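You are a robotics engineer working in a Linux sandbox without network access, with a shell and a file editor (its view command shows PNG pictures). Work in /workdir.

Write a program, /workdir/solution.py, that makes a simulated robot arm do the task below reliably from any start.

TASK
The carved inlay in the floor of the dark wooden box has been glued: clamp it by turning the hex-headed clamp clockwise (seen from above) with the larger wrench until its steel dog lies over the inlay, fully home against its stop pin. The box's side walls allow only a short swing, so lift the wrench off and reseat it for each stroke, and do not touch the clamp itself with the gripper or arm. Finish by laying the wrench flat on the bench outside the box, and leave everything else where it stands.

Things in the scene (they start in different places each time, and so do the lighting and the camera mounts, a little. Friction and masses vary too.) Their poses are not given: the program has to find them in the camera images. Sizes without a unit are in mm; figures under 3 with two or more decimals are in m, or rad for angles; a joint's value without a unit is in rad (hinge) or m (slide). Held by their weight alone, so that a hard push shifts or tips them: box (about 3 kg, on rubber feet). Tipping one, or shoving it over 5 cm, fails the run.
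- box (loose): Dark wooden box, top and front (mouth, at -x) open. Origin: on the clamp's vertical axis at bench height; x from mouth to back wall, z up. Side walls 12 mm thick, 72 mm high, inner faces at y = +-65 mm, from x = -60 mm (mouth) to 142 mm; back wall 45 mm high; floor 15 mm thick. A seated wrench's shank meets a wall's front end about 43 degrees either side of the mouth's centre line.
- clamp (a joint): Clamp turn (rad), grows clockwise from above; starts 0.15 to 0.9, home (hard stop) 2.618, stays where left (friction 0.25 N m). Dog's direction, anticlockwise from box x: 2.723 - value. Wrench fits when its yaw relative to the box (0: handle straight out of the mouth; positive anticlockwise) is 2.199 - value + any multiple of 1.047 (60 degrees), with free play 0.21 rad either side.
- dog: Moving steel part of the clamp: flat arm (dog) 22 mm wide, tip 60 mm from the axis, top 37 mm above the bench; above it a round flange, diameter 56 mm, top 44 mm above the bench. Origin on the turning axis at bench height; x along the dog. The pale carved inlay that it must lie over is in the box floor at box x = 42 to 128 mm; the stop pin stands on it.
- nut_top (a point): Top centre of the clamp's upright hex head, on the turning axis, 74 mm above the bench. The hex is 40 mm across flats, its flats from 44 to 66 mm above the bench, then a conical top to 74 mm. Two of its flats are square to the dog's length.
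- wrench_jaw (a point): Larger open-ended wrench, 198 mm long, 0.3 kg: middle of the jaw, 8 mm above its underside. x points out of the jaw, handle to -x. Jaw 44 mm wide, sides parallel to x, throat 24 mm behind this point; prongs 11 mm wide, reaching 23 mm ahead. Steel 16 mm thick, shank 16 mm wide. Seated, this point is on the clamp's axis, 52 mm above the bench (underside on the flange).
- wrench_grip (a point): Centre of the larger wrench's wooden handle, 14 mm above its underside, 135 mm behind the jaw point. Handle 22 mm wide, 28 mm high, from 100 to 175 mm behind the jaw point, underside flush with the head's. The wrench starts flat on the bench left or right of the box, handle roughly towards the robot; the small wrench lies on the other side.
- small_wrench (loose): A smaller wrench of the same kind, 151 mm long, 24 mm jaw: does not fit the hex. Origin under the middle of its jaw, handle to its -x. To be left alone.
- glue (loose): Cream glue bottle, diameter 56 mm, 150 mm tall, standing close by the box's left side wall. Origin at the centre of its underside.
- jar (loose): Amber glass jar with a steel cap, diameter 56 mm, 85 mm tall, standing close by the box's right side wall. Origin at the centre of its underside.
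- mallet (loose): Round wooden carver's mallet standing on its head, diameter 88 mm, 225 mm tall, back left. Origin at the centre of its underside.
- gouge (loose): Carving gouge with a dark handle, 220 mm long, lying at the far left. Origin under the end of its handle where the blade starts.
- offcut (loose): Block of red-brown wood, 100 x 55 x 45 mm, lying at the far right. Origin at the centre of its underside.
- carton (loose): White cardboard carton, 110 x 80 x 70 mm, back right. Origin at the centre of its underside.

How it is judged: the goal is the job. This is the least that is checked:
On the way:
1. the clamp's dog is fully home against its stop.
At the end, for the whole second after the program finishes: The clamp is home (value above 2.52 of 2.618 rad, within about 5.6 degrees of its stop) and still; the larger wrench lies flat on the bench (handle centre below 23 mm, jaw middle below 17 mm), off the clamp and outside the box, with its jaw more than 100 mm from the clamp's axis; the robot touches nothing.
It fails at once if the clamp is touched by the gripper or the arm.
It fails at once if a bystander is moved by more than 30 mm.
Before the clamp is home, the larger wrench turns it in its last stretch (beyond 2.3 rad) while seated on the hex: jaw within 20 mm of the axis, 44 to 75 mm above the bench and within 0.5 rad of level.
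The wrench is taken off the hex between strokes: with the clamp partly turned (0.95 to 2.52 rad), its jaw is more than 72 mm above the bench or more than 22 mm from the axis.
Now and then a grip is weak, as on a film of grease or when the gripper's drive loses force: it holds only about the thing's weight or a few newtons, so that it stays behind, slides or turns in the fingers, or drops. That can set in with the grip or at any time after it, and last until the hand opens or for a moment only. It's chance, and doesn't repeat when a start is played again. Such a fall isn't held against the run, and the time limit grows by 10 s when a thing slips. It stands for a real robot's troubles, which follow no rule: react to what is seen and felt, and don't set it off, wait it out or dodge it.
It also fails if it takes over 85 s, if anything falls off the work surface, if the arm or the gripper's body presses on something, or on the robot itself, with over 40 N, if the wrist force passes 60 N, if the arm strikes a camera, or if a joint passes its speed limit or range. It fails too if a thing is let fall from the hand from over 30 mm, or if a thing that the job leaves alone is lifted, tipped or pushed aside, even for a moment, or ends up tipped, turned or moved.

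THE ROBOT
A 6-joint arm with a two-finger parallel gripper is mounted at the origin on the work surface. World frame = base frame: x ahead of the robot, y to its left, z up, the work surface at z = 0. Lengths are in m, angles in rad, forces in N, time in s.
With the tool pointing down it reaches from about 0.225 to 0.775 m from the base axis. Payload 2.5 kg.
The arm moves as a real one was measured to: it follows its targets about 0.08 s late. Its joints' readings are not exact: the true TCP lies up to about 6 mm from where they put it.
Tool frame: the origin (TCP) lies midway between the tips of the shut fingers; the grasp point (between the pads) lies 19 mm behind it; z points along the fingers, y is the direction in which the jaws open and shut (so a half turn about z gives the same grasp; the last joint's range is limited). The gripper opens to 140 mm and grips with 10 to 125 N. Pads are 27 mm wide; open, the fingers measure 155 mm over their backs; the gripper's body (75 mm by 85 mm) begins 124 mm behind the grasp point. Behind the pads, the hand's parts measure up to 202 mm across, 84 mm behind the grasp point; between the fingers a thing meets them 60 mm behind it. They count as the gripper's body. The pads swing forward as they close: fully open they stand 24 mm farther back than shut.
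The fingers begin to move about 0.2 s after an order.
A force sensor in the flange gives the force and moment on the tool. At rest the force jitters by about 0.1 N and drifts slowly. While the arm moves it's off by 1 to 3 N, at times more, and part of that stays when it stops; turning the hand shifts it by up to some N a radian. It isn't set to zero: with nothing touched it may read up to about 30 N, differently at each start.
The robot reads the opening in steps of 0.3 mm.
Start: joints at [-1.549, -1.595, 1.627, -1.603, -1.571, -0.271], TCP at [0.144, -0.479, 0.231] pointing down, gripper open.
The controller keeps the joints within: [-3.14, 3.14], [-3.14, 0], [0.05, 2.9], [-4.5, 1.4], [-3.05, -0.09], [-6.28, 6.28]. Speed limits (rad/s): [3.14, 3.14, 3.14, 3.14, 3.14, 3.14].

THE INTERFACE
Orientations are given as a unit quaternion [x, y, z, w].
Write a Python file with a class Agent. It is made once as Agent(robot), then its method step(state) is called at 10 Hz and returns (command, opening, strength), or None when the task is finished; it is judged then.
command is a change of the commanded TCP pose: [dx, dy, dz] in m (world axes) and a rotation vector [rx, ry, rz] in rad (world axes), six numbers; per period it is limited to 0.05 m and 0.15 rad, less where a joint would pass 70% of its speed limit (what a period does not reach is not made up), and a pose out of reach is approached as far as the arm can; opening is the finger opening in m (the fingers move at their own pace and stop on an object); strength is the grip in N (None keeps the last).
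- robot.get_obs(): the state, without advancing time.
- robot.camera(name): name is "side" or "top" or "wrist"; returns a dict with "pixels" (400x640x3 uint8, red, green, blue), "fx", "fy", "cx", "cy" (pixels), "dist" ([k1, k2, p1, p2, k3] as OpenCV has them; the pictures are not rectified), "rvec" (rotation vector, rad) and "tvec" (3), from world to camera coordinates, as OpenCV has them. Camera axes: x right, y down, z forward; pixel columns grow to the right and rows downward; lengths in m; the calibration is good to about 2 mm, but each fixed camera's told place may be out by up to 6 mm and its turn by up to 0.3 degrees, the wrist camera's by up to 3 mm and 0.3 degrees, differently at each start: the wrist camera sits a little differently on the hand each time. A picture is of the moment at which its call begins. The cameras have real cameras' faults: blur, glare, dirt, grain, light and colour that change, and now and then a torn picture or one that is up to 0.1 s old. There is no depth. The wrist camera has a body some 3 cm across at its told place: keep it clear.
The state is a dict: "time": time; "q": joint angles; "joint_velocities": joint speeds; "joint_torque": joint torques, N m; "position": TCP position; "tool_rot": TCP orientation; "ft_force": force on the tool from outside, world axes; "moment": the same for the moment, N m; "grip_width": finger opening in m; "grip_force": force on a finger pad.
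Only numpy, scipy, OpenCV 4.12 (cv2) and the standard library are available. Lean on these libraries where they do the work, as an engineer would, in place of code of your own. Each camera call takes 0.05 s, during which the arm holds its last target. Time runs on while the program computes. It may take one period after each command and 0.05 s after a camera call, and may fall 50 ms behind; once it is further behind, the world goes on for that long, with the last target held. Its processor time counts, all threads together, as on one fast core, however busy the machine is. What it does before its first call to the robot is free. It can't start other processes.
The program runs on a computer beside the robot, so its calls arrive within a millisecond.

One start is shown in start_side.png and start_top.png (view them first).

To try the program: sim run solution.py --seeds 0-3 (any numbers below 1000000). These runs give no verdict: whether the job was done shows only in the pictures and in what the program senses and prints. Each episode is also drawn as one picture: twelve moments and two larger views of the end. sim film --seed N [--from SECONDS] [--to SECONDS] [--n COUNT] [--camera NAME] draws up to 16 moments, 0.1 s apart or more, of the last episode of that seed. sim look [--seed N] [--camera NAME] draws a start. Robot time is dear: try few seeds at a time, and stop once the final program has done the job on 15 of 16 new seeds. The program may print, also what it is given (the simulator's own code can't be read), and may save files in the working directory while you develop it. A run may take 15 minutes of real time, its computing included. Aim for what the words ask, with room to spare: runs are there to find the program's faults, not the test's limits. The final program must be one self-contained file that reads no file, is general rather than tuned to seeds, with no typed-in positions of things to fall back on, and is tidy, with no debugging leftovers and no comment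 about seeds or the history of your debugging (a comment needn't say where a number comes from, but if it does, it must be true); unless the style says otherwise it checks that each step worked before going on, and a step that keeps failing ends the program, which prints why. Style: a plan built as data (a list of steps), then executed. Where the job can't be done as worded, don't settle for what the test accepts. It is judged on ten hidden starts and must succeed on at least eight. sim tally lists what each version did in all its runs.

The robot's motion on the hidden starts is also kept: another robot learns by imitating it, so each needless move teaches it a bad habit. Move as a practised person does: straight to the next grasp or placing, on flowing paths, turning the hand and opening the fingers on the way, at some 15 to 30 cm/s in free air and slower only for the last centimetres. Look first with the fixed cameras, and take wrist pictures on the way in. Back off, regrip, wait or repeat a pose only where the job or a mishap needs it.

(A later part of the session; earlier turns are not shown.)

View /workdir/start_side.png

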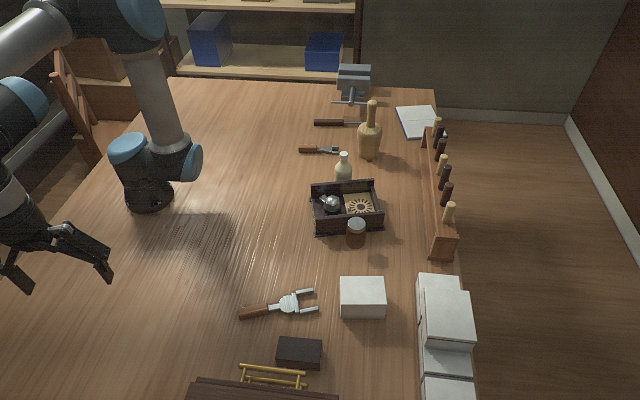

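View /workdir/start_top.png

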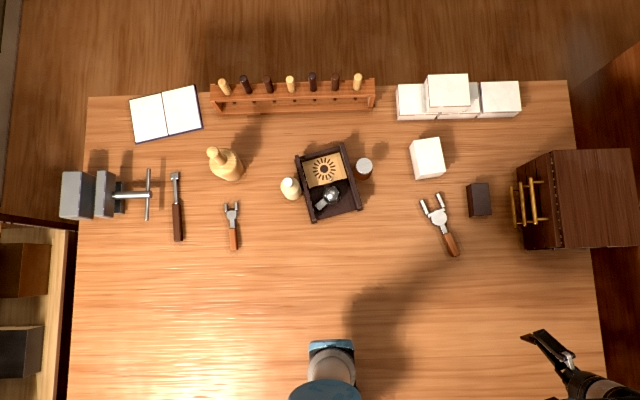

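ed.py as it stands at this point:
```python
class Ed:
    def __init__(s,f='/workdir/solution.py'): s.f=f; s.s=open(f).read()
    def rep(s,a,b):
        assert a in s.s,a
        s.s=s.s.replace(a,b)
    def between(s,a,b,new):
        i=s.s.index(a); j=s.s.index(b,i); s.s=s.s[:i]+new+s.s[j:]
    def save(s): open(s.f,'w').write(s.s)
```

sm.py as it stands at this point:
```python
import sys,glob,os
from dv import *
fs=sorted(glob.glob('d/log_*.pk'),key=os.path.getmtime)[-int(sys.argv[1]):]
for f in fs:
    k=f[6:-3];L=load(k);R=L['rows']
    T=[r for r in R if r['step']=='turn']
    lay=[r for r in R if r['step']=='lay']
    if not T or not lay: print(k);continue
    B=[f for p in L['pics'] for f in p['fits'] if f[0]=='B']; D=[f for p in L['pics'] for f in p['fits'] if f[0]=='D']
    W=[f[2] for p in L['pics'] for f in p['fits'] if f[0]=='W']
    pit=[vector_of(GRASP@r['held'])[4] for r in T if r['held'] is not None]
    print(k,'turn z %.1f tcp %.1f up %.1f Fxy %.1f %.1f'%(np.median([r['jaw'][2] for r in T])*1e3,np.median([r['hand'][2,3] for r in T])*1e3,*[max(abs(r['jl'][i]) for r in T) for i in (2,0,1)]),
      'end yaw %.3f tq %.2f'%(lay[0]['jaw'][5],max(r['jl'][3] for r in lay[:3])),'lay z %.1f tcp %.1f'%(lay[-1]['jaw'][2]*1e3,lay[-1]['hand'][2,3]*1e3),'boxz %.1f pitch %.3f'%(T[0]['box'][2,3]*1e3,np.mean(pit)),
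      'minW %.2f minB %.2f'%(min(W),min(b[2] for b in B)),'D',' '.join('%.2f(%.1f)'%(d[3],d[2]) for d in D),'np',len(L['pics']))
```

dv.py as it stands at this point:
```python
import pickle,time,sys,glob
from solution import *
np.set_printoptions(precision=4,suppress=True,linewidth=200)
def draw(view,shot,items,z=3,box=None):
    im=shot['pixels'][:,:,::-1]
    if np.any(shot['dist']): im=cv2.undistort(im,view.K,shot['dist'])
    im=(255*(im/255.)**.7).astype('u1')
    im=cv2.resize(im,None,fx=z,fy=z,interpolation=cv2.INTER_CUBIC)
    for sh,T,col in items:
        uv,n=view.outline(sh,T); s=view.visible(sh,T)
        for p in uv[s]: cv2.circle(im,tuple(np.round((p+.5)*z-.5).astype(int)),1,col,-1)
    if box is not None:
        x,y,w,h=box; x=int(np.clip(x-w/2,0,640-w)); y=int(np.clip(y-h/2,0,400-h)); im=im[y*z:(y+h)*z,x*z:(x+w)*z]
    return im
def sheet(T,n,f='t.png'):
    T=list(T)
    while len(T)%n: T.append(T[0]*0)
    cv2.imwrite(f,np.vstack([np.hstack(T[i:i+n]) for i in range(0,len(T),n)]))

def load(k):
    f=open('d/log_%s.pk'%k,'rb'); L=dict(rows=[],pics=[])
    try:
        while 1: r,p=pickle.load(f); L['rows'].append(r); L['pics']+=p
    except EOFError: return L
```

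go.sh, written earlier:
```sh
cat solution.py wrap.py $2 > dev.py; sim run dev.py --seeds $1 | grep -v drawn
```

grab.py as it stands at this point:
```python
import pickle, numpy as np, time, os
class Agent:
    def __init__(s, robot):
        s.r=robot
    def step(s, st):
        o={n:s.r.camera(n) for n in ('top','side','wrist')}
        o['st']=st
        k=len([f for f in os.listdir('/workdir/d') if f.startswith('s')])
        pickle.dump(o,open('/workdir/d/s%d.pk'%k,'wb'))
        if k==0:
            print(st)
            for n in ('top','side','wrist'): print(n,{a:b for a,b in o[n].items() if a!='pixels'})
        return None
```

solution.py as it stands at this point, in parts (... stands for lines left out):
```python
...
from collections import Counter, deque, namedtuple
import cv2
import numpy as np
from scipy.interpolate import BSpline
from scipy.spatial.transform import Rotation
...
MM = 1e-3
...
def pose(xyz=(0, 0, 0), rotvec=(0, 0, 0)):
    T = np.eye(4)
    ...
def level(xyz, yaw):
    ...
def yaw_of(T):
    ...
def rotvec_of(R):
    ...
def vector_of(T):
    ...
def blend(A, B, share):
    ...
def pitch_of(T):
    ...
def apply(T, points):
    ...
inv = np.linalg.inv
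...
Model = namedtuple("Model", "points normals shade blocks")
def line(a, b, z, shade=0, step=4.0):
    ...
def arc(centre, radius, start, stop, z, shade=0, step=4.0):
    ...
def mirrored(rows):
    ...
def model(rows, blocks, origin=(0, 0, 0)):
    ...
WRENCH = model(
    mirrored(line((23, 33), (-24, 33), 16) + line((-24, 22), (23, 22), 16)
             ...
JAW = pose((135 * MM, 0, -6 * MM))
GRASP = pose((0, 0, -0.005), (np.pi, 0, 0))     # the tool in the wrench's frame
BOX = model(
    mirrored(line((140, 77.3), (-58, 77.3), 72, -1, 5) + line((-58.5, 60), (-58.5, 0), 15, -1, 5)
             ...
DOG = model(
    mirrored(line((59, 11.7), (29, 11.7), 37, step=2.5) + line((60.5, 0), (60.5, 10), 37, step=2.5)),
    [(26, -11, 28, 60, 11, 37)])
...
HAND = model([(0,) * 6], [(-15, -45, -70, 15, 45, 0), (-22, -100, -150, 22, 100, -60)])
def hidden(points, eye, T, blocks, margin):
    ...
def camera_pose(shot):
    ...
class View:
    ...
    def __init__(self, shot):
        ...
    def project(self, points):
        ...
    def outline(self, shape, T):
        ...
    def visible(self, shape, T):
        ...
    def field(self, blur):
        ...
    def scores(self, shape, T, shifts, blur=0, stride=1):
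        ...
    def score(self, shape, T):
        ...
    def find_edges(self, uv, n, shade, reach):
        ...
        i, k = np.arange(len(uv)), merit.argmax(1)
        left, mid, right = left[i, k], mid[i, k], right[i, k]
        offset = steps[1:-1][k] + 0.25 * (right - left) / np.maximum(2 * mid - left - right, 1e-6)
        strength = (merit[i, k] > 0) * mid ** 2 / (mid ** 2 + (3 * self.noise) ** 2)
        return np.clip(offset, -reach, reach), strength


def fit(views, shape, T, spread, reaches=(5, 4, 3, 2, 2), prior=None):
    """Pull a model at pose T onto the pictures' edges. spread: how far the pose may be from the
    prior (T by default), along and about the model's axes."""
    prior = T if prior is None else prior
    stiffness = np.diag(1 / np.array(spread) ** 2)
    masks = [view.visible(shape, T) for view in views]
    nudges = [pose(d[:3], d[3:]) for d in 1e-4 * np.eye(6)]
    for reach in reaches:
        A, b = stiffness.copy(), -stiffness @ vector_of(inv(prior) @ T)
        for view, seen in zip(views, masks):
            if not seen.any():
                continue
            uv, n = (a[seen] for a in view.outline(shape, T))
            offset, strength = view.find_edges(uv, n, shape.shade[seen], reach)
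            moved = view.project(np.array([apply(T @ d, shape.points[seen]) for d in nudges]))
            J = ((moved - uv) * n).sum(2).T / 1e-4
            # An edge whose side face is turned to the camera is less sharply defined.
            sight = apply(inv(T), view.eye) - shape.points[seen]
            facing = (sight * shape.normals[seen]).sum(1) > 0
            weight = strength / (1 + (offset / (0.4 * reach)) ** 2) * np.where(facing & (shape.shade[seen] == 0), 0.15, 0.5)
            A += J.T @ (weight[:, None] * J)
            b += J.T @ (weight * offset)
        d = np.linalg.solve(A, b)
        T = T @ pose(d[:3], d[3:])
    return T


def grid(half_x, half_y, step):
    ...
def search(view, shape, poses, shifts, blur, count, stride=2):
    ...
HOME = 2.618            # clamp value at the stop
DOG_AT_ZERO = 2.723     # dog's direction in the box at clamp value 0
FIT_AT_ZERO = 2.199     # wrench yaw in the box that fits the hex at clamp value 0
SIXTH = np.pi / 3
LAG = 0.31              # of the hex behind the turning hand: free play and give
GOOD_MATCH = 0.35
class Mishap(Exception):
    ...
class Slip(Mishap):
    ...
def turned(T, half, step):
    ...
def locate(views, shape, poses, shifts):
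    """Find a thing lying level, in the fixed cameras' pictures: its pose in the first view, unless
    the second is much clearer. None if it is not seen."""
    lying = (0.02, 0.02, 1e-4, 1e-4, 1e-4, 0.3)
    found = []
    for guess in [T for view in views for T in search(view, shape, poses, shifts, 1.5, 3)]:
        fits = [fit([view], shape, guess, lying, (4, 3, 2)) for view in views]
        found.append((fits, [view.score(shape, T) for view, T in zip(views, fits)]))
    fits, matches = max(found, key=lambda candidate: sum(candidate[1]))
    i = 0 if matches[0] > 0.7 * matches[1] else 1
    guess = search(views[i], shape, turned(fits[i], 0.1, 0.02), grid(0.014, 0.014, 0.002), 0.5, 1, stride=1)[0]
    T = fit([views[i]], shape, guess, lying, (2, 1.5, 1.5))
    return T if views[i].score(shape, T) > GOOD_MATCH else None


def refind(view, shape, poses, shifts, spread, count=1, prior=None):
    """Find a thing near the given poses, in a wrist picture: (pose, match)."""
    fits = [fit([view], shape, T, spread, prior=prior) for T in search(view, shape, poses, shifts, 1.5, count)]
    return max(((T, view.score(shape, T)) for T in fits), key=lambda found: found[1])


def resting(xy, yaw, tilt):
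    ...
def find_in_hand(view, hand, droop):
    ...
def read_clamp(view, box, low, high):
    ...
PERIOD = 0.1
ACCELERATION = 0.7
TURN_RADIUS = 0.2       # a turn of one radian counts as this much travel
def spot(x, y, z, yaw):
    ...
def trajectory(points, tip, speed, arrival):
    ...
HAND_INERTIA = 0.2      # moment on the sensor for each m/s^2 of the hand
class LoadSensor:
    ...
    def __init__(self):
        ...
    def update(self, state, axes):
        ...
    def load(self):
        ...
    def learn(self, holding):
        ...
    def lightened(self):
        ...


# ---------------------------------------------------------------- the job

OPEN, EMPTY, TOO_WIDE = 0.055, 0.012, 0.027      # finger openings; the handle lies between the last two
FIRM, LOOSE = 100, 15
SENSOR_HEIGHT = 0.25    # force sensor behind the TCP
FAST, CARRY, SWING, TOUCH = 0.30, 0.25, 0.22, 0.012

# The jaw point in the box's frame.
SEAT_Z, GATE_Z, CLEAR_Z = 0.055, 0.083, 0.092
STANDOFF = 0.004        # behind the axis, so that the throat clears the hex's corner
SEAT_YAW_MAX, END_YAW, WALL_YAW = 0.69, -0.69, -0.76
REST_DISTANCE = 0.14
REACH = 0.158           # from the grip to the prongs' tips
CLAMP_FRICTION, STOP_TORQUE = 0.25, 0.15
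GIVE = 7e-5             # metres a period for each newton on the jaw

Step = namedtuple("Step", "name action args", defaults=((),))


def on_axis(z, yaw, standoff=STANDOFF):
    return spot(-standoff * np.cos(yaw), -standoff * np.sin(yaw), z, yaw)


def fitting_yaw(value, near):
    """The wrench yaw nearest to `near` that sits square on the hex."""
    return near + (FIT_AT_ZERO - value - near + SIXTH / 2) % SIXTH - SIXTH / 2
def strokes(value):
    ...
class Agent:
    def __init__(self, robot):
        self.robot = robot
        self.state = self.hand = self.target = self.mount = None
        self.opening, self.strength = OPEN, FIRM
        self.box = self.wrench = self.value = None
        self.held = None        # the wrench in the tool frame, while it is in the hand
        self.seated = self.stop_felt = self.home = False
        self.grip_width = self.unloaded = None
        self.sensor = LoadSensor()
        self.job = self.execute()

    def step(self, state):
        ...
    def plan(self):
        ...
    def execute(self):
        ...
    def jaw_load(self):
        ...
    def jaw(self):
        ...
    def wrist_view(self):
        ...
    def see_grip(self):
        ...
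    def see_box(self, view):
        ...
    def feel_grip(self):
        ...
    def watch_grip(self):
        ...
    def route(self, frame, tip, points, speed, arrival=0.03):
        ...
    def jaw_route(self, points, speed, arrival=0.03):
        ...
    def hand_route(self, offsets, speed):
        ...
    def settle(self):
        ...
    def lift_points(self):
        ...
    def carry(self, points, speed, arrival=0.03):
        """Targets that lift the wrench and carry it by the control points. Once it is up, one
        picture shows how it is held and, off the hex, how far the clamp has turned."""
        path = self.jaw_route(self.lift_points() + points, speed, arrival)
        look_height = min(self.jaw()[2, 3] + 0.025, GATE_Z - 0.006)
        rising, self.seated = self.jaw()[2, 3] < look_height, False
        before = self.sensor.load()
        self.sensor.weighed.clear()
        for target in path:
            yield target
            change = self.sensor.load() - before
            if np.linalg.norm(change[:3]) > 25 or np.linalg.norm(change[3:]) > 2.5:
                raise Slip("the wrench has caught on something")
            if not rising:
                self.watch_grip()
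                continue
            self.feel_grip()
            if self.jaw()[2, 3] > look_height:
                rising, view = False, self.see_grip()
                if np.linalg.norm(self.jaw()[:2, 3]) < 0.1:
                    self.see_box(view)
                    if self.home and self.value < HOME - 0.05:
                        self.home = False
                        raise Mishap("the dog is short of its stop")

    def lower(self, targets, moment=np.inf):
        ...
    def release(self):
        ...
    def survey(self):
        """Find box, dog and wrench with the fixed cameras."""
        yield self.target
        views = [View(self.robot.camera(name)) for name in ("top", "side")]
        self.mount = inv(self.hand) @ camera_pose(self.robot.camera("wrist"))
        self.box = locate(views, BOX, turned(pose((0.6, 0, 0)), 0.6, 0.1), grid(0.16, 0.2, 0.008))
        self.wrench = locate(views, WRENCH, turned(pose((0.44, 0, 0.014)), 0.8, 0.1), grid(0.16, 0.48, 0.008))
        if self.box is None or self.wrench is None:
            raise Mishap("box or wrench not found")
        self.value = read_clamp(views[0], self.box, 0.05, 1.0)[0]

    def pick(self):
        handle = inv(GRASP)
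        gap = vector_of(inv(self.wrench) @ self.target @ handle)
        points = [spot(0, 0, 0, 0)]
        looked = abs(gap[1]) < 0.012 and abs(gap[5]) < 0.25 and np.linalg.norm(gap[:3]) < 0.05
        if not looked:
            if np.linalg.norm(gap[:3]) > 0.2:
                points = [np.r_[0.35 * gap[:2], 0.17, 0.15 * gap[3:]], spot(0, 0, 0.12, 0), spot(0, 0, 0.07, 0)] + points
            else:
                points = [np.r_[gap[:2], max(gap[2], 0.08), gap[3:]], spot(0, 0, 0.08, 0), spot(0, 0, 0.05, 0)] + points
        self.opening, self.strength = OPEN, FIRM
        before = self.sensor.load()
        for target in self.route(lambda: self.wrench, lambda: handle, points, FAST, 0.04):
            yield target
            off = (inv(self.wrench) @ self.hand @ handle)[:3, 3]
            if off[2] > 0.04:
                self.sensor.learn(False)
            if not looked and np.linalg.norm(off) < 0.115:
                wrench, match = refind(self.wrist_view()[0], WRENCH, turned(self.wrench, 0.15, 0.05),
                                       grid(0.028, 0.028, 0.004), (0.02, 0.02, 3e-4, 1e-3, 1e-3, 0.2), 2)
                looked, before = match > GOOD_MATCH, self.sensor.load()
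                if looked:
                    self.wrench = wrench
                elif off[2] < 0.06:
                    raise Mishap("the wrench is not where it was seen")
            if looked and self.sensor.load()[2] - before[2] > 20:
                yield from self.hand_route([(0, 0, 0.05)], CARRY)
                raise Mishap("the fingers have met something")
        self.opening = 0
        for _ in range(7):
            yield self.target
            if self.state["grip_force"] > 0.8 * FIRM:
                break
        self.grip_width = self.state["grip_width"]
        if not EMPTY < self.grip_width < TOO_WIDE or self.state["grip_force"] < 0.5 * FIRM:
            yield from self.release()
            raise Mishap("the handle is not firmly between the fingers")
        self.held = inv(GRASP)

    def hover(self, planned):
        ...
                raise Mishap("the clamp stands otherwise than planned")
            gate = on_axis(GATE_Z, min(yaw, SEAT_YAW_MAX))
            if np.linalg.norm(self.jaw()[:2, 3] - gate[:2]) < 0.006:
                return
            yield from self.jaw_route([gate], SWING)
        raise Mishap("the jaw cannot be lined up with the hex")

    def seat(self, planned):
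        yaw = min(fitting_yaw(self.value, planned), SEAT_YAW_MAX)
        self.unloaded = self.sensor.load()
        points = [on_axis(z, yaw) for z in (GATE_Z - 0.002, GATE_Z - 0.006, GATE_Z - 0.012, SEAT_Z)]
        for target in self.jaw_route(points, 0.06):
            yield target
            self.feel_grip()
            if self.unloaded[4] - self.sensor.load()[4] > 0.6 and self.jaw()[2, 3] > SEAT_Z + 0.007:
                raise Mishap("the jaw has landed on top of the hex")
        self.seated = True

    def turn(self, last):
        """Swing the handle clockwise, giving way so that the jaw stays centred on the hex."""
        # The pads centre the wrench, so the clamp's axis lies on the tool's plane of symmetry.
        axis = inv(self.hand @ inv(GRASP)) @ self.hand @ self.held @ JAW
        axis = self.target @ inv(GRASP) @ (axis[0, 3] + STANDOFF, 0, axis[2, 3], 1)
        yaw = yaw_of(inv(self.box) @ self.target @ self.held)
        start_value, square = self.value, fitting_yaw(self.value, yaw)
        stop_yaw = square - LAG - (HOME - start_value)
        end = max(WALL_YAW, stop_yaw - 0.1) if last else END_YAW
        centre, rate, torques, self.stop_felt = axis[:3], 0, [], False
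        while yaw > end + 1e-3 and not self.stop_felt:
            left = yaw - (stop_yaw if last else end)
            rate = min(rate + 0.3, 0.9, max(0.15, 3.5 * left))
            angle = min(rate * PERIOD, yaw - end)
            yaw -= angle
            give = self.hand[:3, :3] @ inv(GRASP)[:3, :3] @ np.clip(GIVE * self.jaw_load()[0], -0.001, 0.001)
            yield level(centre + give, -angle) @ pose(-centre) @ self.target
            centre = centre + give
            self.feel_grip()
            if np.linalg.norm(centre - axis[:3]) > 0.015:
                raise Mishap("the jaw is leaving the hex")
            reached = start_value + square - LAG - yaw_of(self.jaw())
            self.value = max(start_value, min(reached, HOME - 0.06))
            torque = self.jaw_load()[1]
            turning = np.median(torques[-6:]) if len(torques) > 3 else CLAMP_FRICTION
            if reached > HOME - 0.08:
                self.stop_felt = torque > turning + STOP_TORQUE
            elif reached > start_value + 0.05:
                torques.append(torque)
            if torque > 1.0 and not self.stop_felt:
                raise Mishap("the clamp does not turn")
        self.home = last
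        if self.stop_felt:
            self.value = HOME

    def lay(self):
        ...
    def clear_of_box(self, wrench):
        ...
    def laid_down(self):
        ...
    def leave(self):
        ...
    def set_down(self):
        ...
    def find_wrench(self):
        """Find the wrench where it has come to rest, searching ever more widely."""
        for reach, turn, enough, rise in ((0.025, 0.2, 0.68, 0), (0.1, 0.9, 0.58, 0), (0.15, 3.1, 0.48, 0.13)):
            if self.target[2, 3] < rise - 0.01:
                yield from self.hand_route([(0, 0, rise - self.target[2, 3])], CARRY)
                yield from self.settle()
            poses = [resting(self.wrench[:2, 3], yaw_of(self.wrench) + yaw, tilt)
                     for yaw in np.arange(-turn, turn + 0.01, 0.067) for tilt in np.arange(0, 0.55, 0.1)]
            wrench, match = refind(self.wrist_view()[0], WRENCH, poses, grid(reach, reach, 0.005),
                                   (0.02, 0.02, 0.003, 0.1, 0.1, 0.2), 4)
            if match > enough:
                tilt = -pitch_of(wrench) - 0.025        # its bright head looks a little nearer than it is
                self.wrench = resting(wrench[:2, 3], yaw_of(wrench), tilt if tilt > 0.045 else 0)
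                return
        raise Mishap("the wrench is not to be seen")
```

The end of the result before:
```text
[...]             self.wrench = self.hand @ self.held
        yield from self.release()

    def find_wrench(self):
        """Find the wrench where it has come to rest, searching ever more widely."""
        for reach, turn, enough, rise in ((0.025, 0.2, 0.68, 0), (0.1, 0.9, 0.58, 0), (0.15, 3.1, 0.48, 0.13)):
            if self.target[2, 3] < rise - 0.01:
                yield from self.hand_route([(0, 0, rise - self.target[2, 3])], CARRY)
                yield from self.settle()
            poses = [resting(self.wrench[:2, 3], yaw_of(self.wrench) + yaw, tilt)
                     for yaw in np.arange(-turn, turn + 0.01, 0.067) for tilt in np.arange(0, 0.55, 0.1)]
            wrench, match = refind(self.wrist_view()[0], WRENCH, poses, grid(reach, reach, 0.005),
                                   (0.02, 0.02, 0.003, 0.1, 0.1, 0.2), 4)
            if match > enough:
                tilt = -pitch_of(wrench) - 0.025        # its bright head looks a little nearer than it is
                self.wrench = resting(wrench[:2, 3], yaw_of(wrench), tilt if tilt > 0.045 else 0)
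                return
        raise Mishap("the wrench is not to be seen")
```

```bash
cd /workdir; python3 - <<'E'
from ed import Ed
e=Ed(); rep=e.rep; between=e.between
between("def fit(views","def grid",'''def fit(view, shape, T, spread, reaches=(5, 4, 3, 2, 2), prior=None):
    """Pull a model at pose T onto the picture's edges. spread: how far the pose may be from the
    prior (T by default), along and about the model's axes."""
    prior = T if prior is None else prior
    stiffness = np.diag(1 / np.array(spread) ** 2)
    seen = view.visible(shape, T)
    if not seen.any():
        return T
    points, shade = shape.points[seen], shape.shade[seen]
    # A steel edge whose side face is turned to the camera is less sharply defined.
    facing = ((apply(inv(T), view.eye) - points) * shape.normals[seen]).sum(1) > 0
    trust = np.where(facing & (shade == 0), 0.15, 0.5)
    nudges = [pose(d[:3], d[3:]) for d in 1e-4 * np.eye(6)]
    for reach in reaches:
        uv, n = (a[seen] for a in view.outline(shape, T))
        offset, strength = view.find_edges(uv, n, shade, reach)
        J = ((view.project(np.array([apply(T @ d, points) for d in nudges])) - uv) * n).sum(2).T / 1e-4
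        weight = trust * strength / (1 + (offset / (0.4 * reach)) ** 2)
        d = np.linalg.solve(stiffness + J.T @ (weight[:, None] * J),
                            J.T @ (weight * offset) - stiffness @ vector_of(inv(prior) @ T))
        T = T @ pose(d[:3], d[3:])
    return T


''')
rep("fit([view],","fit(view,"); rep("fit([views[i]],","fit(views[i],")
rep("def on_axis(z, yaw, standoff=STANDOFF):\n    return spot(-standoff * np.cos(yaw), -standoff * np.sin(yaw), z, yaw)","def on_axis(z, yaw):\n    return spot(-STANDOFF * np.cos(yaw), -STANDOFF * np.sin(yaw), z, yaw)")
rep("# its bright head looks a little nearer than it is","# a flat wrench reads as tilted by about this much")
rep("self.value < HOME - 0.05","self.value < HOME - 0.04")
between("        axis = inv(self.hand @ inv(GRASP))","        yaw = yaw_of(inv(self.box) @ self.target @ self.held)",'''        ahead, _, height = (GRASP @ self.held @ JAW)[:3, 3]
        axis = apply(self.target @ inv(GRASP), np.array([ahead + STANDOFF, 0, height]))
''')
rep("axis[:3]","axis")
between("        points = [spot(0, 0, 0, 0)]\n","        self.opening, self.strength = OPEN, FIRM\n        before",'''        looked = abs(gap[1]) < 0.012 and abs(gap[5]) < 0.25 and np.linalg.norm(gap[:3]) < 0.05
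        if looked:              # the fingers are astride the handle already
            points = []
        elif np.linalg.norm(gap[:3]) > 0.2:
            points = [np.r_[0.35 * gap[:2], 0.17, 0.15 * gap[3:]], spot(0, 0, 0.12, 0), spot(0, 0, 0.07, 0)]
        else:
            points = [np.r_[gap[:2], max(gap[2], 0.08), gap[3:]], spot(0, 0, 0.08, 0), spot(0, 0, 0.05, 0)]
''')
rep("lambda: handle, points, FAST","lambda: handle, points + [spot(0, 0, 0, 0)], FAST")
rep("    def pick(self):\n",'    def pick(self):\n        """Grasp the handle, with a wrist picture on the way in."""\n')
rep("    def seat(self, planned):\n",'    def seat(self, planned):\n        """Lower the jaw round the hex."""\n')
rep("        self.box = locate(views, BOX","        # The whole of the bench within reach is searched, at all likely headings.\n        self.box = locate(views, BOX")
rep("# The whole of the bench within reach is searched, at all likely headings.","# Each is searched for over a wide stretch of the bench ahead of the robot.")
between("# The jaw point in the box's frame.","Step = ",'''# Heights of the jaw point: on the hex, lined up just above it, and clear of hex and walls.
SEAT_Z, GATE_Z, CLEAR_Z = 0.055, 0.083, 0.092
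STANDOFF = 0.004        # of the jaw behind the axis, so that the throat clears the hex's corner
# Wrench yaws in the box: farthest for seating, end of a stroke, and limit for the last stroke.
SEAT_YAW_MAX, END_YAW, WALL_YAW = 0.69, -0.69, -0.76
REST_DISTANCE = 0.14    # of the jaw from the axis, when laid down
REACH = 0.158           # from the grip to the prongs' tips
CLAMP_FRICTION = 0.25
STOP_TORQUE = 0.15      # rise in torque that ends the last stroke
GIVE = 7e-5             # metres a period for each newton on the jaw

''')
rep("FAST, CARRY, SWING, TOUCH = 0.30, 0.25, 0.22, 0.012","FAST, CARRY, SWING, TOUCH = 0.30, 0.25, 0.22, 0.012      # speeds")
e.save()
E
awk 'length>120' solution.py
cat > extra.py <<'E'
_plan=Agent.plan
def plan2(s):
    p=_plan(s)
    def again():
        s.home=False; yield from s.hover(0.64)
    return p[:-2]+[Step('x',again),Step('x',s.seat,(0.64,)),Step('x',s.turn,(True,)),Step('x',again)]+p[-2:-2]+[Step('x',fin,(s,))]+p[-2:]
def fin(s):
    s.home=True; yield s.target
Agent.plan=plan2
E
for s in 4 10 19; do sh go.sh $s extra.py & done; wait; python3 sm.py 3
sed -i "s#k=len.*#k=int(abs(st['ft_force'][0]*1e6)%1e6)#; s#/workdir/d/s%d#/workdir/d/g%d#" grab.py; sim run grab.py --seeds 100-123 | tail -1
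cat > t6.py <<'E'
from dv import *
out=[]
for f in sorted(glob.glob('d/g*.pk'))+sorted(glob.glob('d/s*.pk')):
    o=pickle.load(open(f,'rb'));V=[View(o[n]) for n in('top','side')]
    b=locate(V,BOX,turned(pose((0.6, 0, 0)), 0.6, 0.1), grid(0.16, 0.2, 0.008))
    G=grid(0.16, 0.48, 0.008);P=turned(pose((0.44, 0, 0.014)), 0.8, 0.1)
    w=locate(V,WRENCH,P,G)
    def tot(G):
        r=[]
        for g in [T for v in V for T in search(v,WRENCH,P,G,1.5,3)]:
            r.append(sum(v.score(WRENCH,fit(v,WRENCH,g,(0.02, 0.02, 1e-4, 1e-4, 1e-4, 0.3),(4,3,2))) for v in V))
        return round(max(r),2)
    print(f[2:9],vector_of(b)[[0,1,5]].round(2),round(V[0].score(BOX,b),2),vector_of(w)[[0,1,5]].round(2),tot(G),'rival',tot(G[abs(G[:,1]-w[1,3])>.08]),np.round(read_clamp(V[0],b,.05,1),2))
    if 'g' in f: out.append(draw(V[0],o['top'],[(BOX,b,(0,255,0)),(WRENCH,w,(0,255,0)),(DOG,b@level((0,0,0),DOG_AT_ZERO-read_clamp(V[0],b,.05,1)[0]),(0,0,255))],2,(320,200,300,150)))
sheet(out,4)
E
python3 t6.py
```

View /workdir/t.png

```text
seed 10: ran (24.47 s, 0.17 s of it while the program computed)
  peaks (forces smoothed over 0.04 s; joint_speed as a share of its limit): {'wrist_N': 23.49, 'joint_speed': 0.45}
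  printed:
    KEY 466475
    Done: the clamp stands at 2.63 rad and the wrench lies on the bench.
    v0 0.59 vend 2.631 home True survey@0.0 pick@0.1 hover@4.6 seat@7.3 turn@8.0 hover@10.0 seat@12.1 turn@12.7 hover@15.0 seat@17.1 turn@17.7 hover@18.7 lay@19.9 leave@22.2 find_wrench@23.1
1 run
seed 4: ran (23.97 s, 0.17 s of it while the program computed)
  peaks (forces smoothed over 0.04 s; joint_speed as a share of its limit): {'wrist_N': 26.68, 'joint_speed': 0.44}
  printed:
    KEY 61723
    Done: the clamp stands at 2.63 rad and the wrench lies on the bench.
    v0 0.68 vend 2.634 home True survey@0.0 pick@0.1 hover@4.5 seat@6.9 turn@7.6 hover@9.5 seat@11.6 turn@12.2 hover@14.5 seat@16.6 turn@17.2 hover@18.2 lay@19.4 leave@21.7 find_wrench@22.6
1 run
seed 19: ran (22.66 s, 0.16 s of it while the program computed)
  peaks (forces smoothed over 0.04 s; joint_speed as a share of its limit): {'wrist_N': 17.93, 'joint_speed': 0.45}
  printed:
    KEY 471743
    Done: the clamp stands at 2.63 rad and the wrench lies on the bench.
    v0 0.43 vend 2.628 home True survey@0.0 pick@0.1 hover@3.2 seat@5.8 turn@6.4 hover@8.5 seat@10.6 turn@11.2 hover@13.5 seat@15.6 turn@16.2 hover@17.3 lay@18.5 leave@20.4 find_wrench@21.3
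1 run
466475 turn z 54.7 tcp 55.9 up 1.9 Fxy 2.8 4.6 end yaw 0.640 tq 0.09 lay z 8.4 tcp 9.5 boxz -0.6 pitch 0.016 minW 0.82 minB 0.72 D 0.59(0.9) 0.61(0.7) 0.53(0.9) 1.53(0.9) 1.54(0.9) 2.60(0.9) 2.63(0.8) 2.63(0.8) 2.63(0.8) np 13
61723 turn z 54.6 tcp 55.0 up 0.6 Fxy 2.2 2.9 end yaw 0.640 tq 0.05 lay z 9.1 tcp 9.4 boxz -1.6 pitch 0.018 minW 0.73 minB 0.60 D 0.68(0.9) 0.68(0.8) 0.61(0.9) 1.53(0.9) 1.54(0.9) 2.61(0.8) 2.63(0.8) 2.63(0.8) 2.63(0.8) np 13
471743 turn z 54.6 tcp 57.1 up 0.9 Fxy 2.2 2.0 end yaw 0.639 tq 0.04 lay z 11.3 tcp 13.9 boxz 1.2 pitch 0.026 minW 0.71 minB 0.40 D 0.43(0.9) 0.46(0.6) 0.37(0.9) 1.53(0.9) 1.53(0.9) 2.60(0.8) 2.63(0.8) 2.62(0.7) 2.63(0.8) np 13
24 run
g160889 [ 0.63  0.03 -0.08] 0.85 [ 0.46 -0.28  0.04] 1.15 rival 0.88 [0.65 0.88]
g162429 [ 0.62 -0.02  0.18] 0.83 [ 0.43 -0.31  0.15] 1.5 rival 0.75 [0.82 0.86]
g174559 [0.64 0.01 0.15] 0.62 [ 0.41  0.34 -0.21] 1.18 rival 0.79 [0.13 0.82]
g269381 [0.65 0.06 0.02] 0.82 [0.42 0.32 0.1 ] 1.44 rival 0.81 [0.53 0.87]
g303689 [ 0.61  0.04 -0.24] 0.77 [ 0.43  0.35 -0.13] 1.34 rival 0.59 [0.24 0.87]
g314372 [ 0.66 -0.01  0.04] 0.84 [ 0.42 -0.33  0.36] 1.64 rival 0.81 [0.37 0.87]
g355043 [ 0.66  0.05 -0.14] 0.82 [ 0.4   0.32 -0.05] 1.29 rival 0.85 [0.58 0.88]
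g383654 [ 0.65  0.02 -0.18] 0.86 [0.44 0.3  0.12] 1.28 rival 0.81 [0.5  0.87]
g453218 [ 0.61 -0.04  0.07] 0.85 [ 0.41 -0.29 -0.21] 1.32 rival 0.74 [0.74 0.87]
g467402 [ 0.64 -0.04 -0.15] 0.83 [ 0.46 -0.38  0.31] 1.44 rival 0.58 [0.79 0.88]
g523019 [ 0.65  0.   -0.21] 0.75 [ 0.41 -0.3   0.15] 1.27 rival 0.61 [0.95 0.82]
g565057 [ 0.61  0.01 -0.09] 0.83 [ 0.43 -0.38  0.4 ] 1.49 rival 0.77 [0.69 0.87]
g583145 [0.65 0.   0.02] 0.86 [ 0.45  0.32 -0.31] 1.22 rival 0.83 [0.37 0.91]
g619422 [ 0.63 -0.03  0.03] 0.82 [ 0.45  0.32 -0.22] 1.02 rival 0.5 [0.59 0.86]
g679878 [ 0.65 -0.03 -0.08] 0.81 [ 0.44 -0.24 -0.25] 1.32 rival 0.72 [0.55 0.85]
g706647 [ 0.66 -0.05 -0.03] 0.85 [ 0.4  -0.28 -0.17] 1.49 rival 0.89 [0.9  0.74]
g744672 [ 0.61 -0.04  0.05] 0.84 [ 0.46 -0.25 -0.37] 1.14 rival 0.66 [0.51 0.86]
g763439 [ 0.65  0.01 -0.07] 0.78 [ 0.41  0.31 -0.05] 1.3 rival 0.75 [0.35 0.91]
g775581 [ 0.64 -0.01  0.11] 0.86 [ 0.41  0.33 -0.26] 1.36 rival 0.68 [0.54 0.84]
g799943 [ 0.65 -0.05  0.07] 0.7 [ 0.45 -0.39  0.37] 1.44 rival 0.77 [0.59 0.8 ]
g835593 [ 0.65 -0.05 -0.15] 0.24 [0.46 0.28 0.4 ] 1.24 rival 0.78 [0.44 0.45]
g874330 [ 0.64 -0.04  0.09] 0.83 [ 0.41 -0.37  0.3 ] 1.53 rival 0.87 [0.59 0.85]
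g930762 [ 0.66  0.03 -0.18] 0.84 [ 0.46 -0.33  0.04] 1.62 rival 0.78 [0.73 0.89]
g960325 [0.6  0.05 0.21] 0.83 [ 0.44  0.32 -0.14] 1.2 rival 0.67 [0.51 0.85]
s0.pk [0.63 0.06 0.24] 0.85 [ 0.4  -0.3   0.04] 1.28 rival 0.8 [0.44 0.89]
s1.pk [ 0.64 -0.03 -0.22] 0.81 [0.46 0.31 0.04] 1.41 rival 0.76 [0.82 0.88]
s10.pk [ 0.6  -0.   -0.22] 0.78 [0.46 0.23 0.36] 1.23 rival 0.59 [0.31 0.89]
s11.pk [ 0.66 -0.03 -0.17] 0.85 [ 0.41  0.32 -0.05] 1.33 rival 0.7 [0.59 0.91]
s2.pk [ 0.62 -0.02 -0.2 ] 0.76 [ 0.45 -0.28 -0.18] 1.41 rival 0.7 [0.63 0.88]
s3.pk [ 0.65  0.03 -0.1 ] 0.86 [ 0.43  0.35 -0.36] 1.27 rival 0.82 [0.25 0.89]
s4.pk [ 0.65 -0.   -0.2 ] 0.87 [0.43 0.28 0.29] 1.17 rival 0.67 [0.68 0.88]
s5.pk [ 0.61 -0.03  0.04] 0.86 [0.43 0.28 0.17] 1.28 rival 0.56 [0.22 0.9 ]
s6.pk [0.62 0.05 0.15] 0.84 [ 0.43  0.34 -0.31] 1.44 rival 0.77 [0.85 0.89]
s7.pk [ 0.63 -0.02 -0.06] 0.74 [ 0.41 -0.35  0.14] 1.46 rival 0.59 [0.93 0.84]
s8.pk [ 0.66 -0.02  0.12] 0.66 [ 0.44 -0.25 -0.38] 1.39 rival 0.68 [0.68 0.69]
s9.pk [ 0.64  0.04 -0.13] 0.85 [ 0.43 -0.35  0.25] 1.38 rival 0.76 [0.43 0.89]
```

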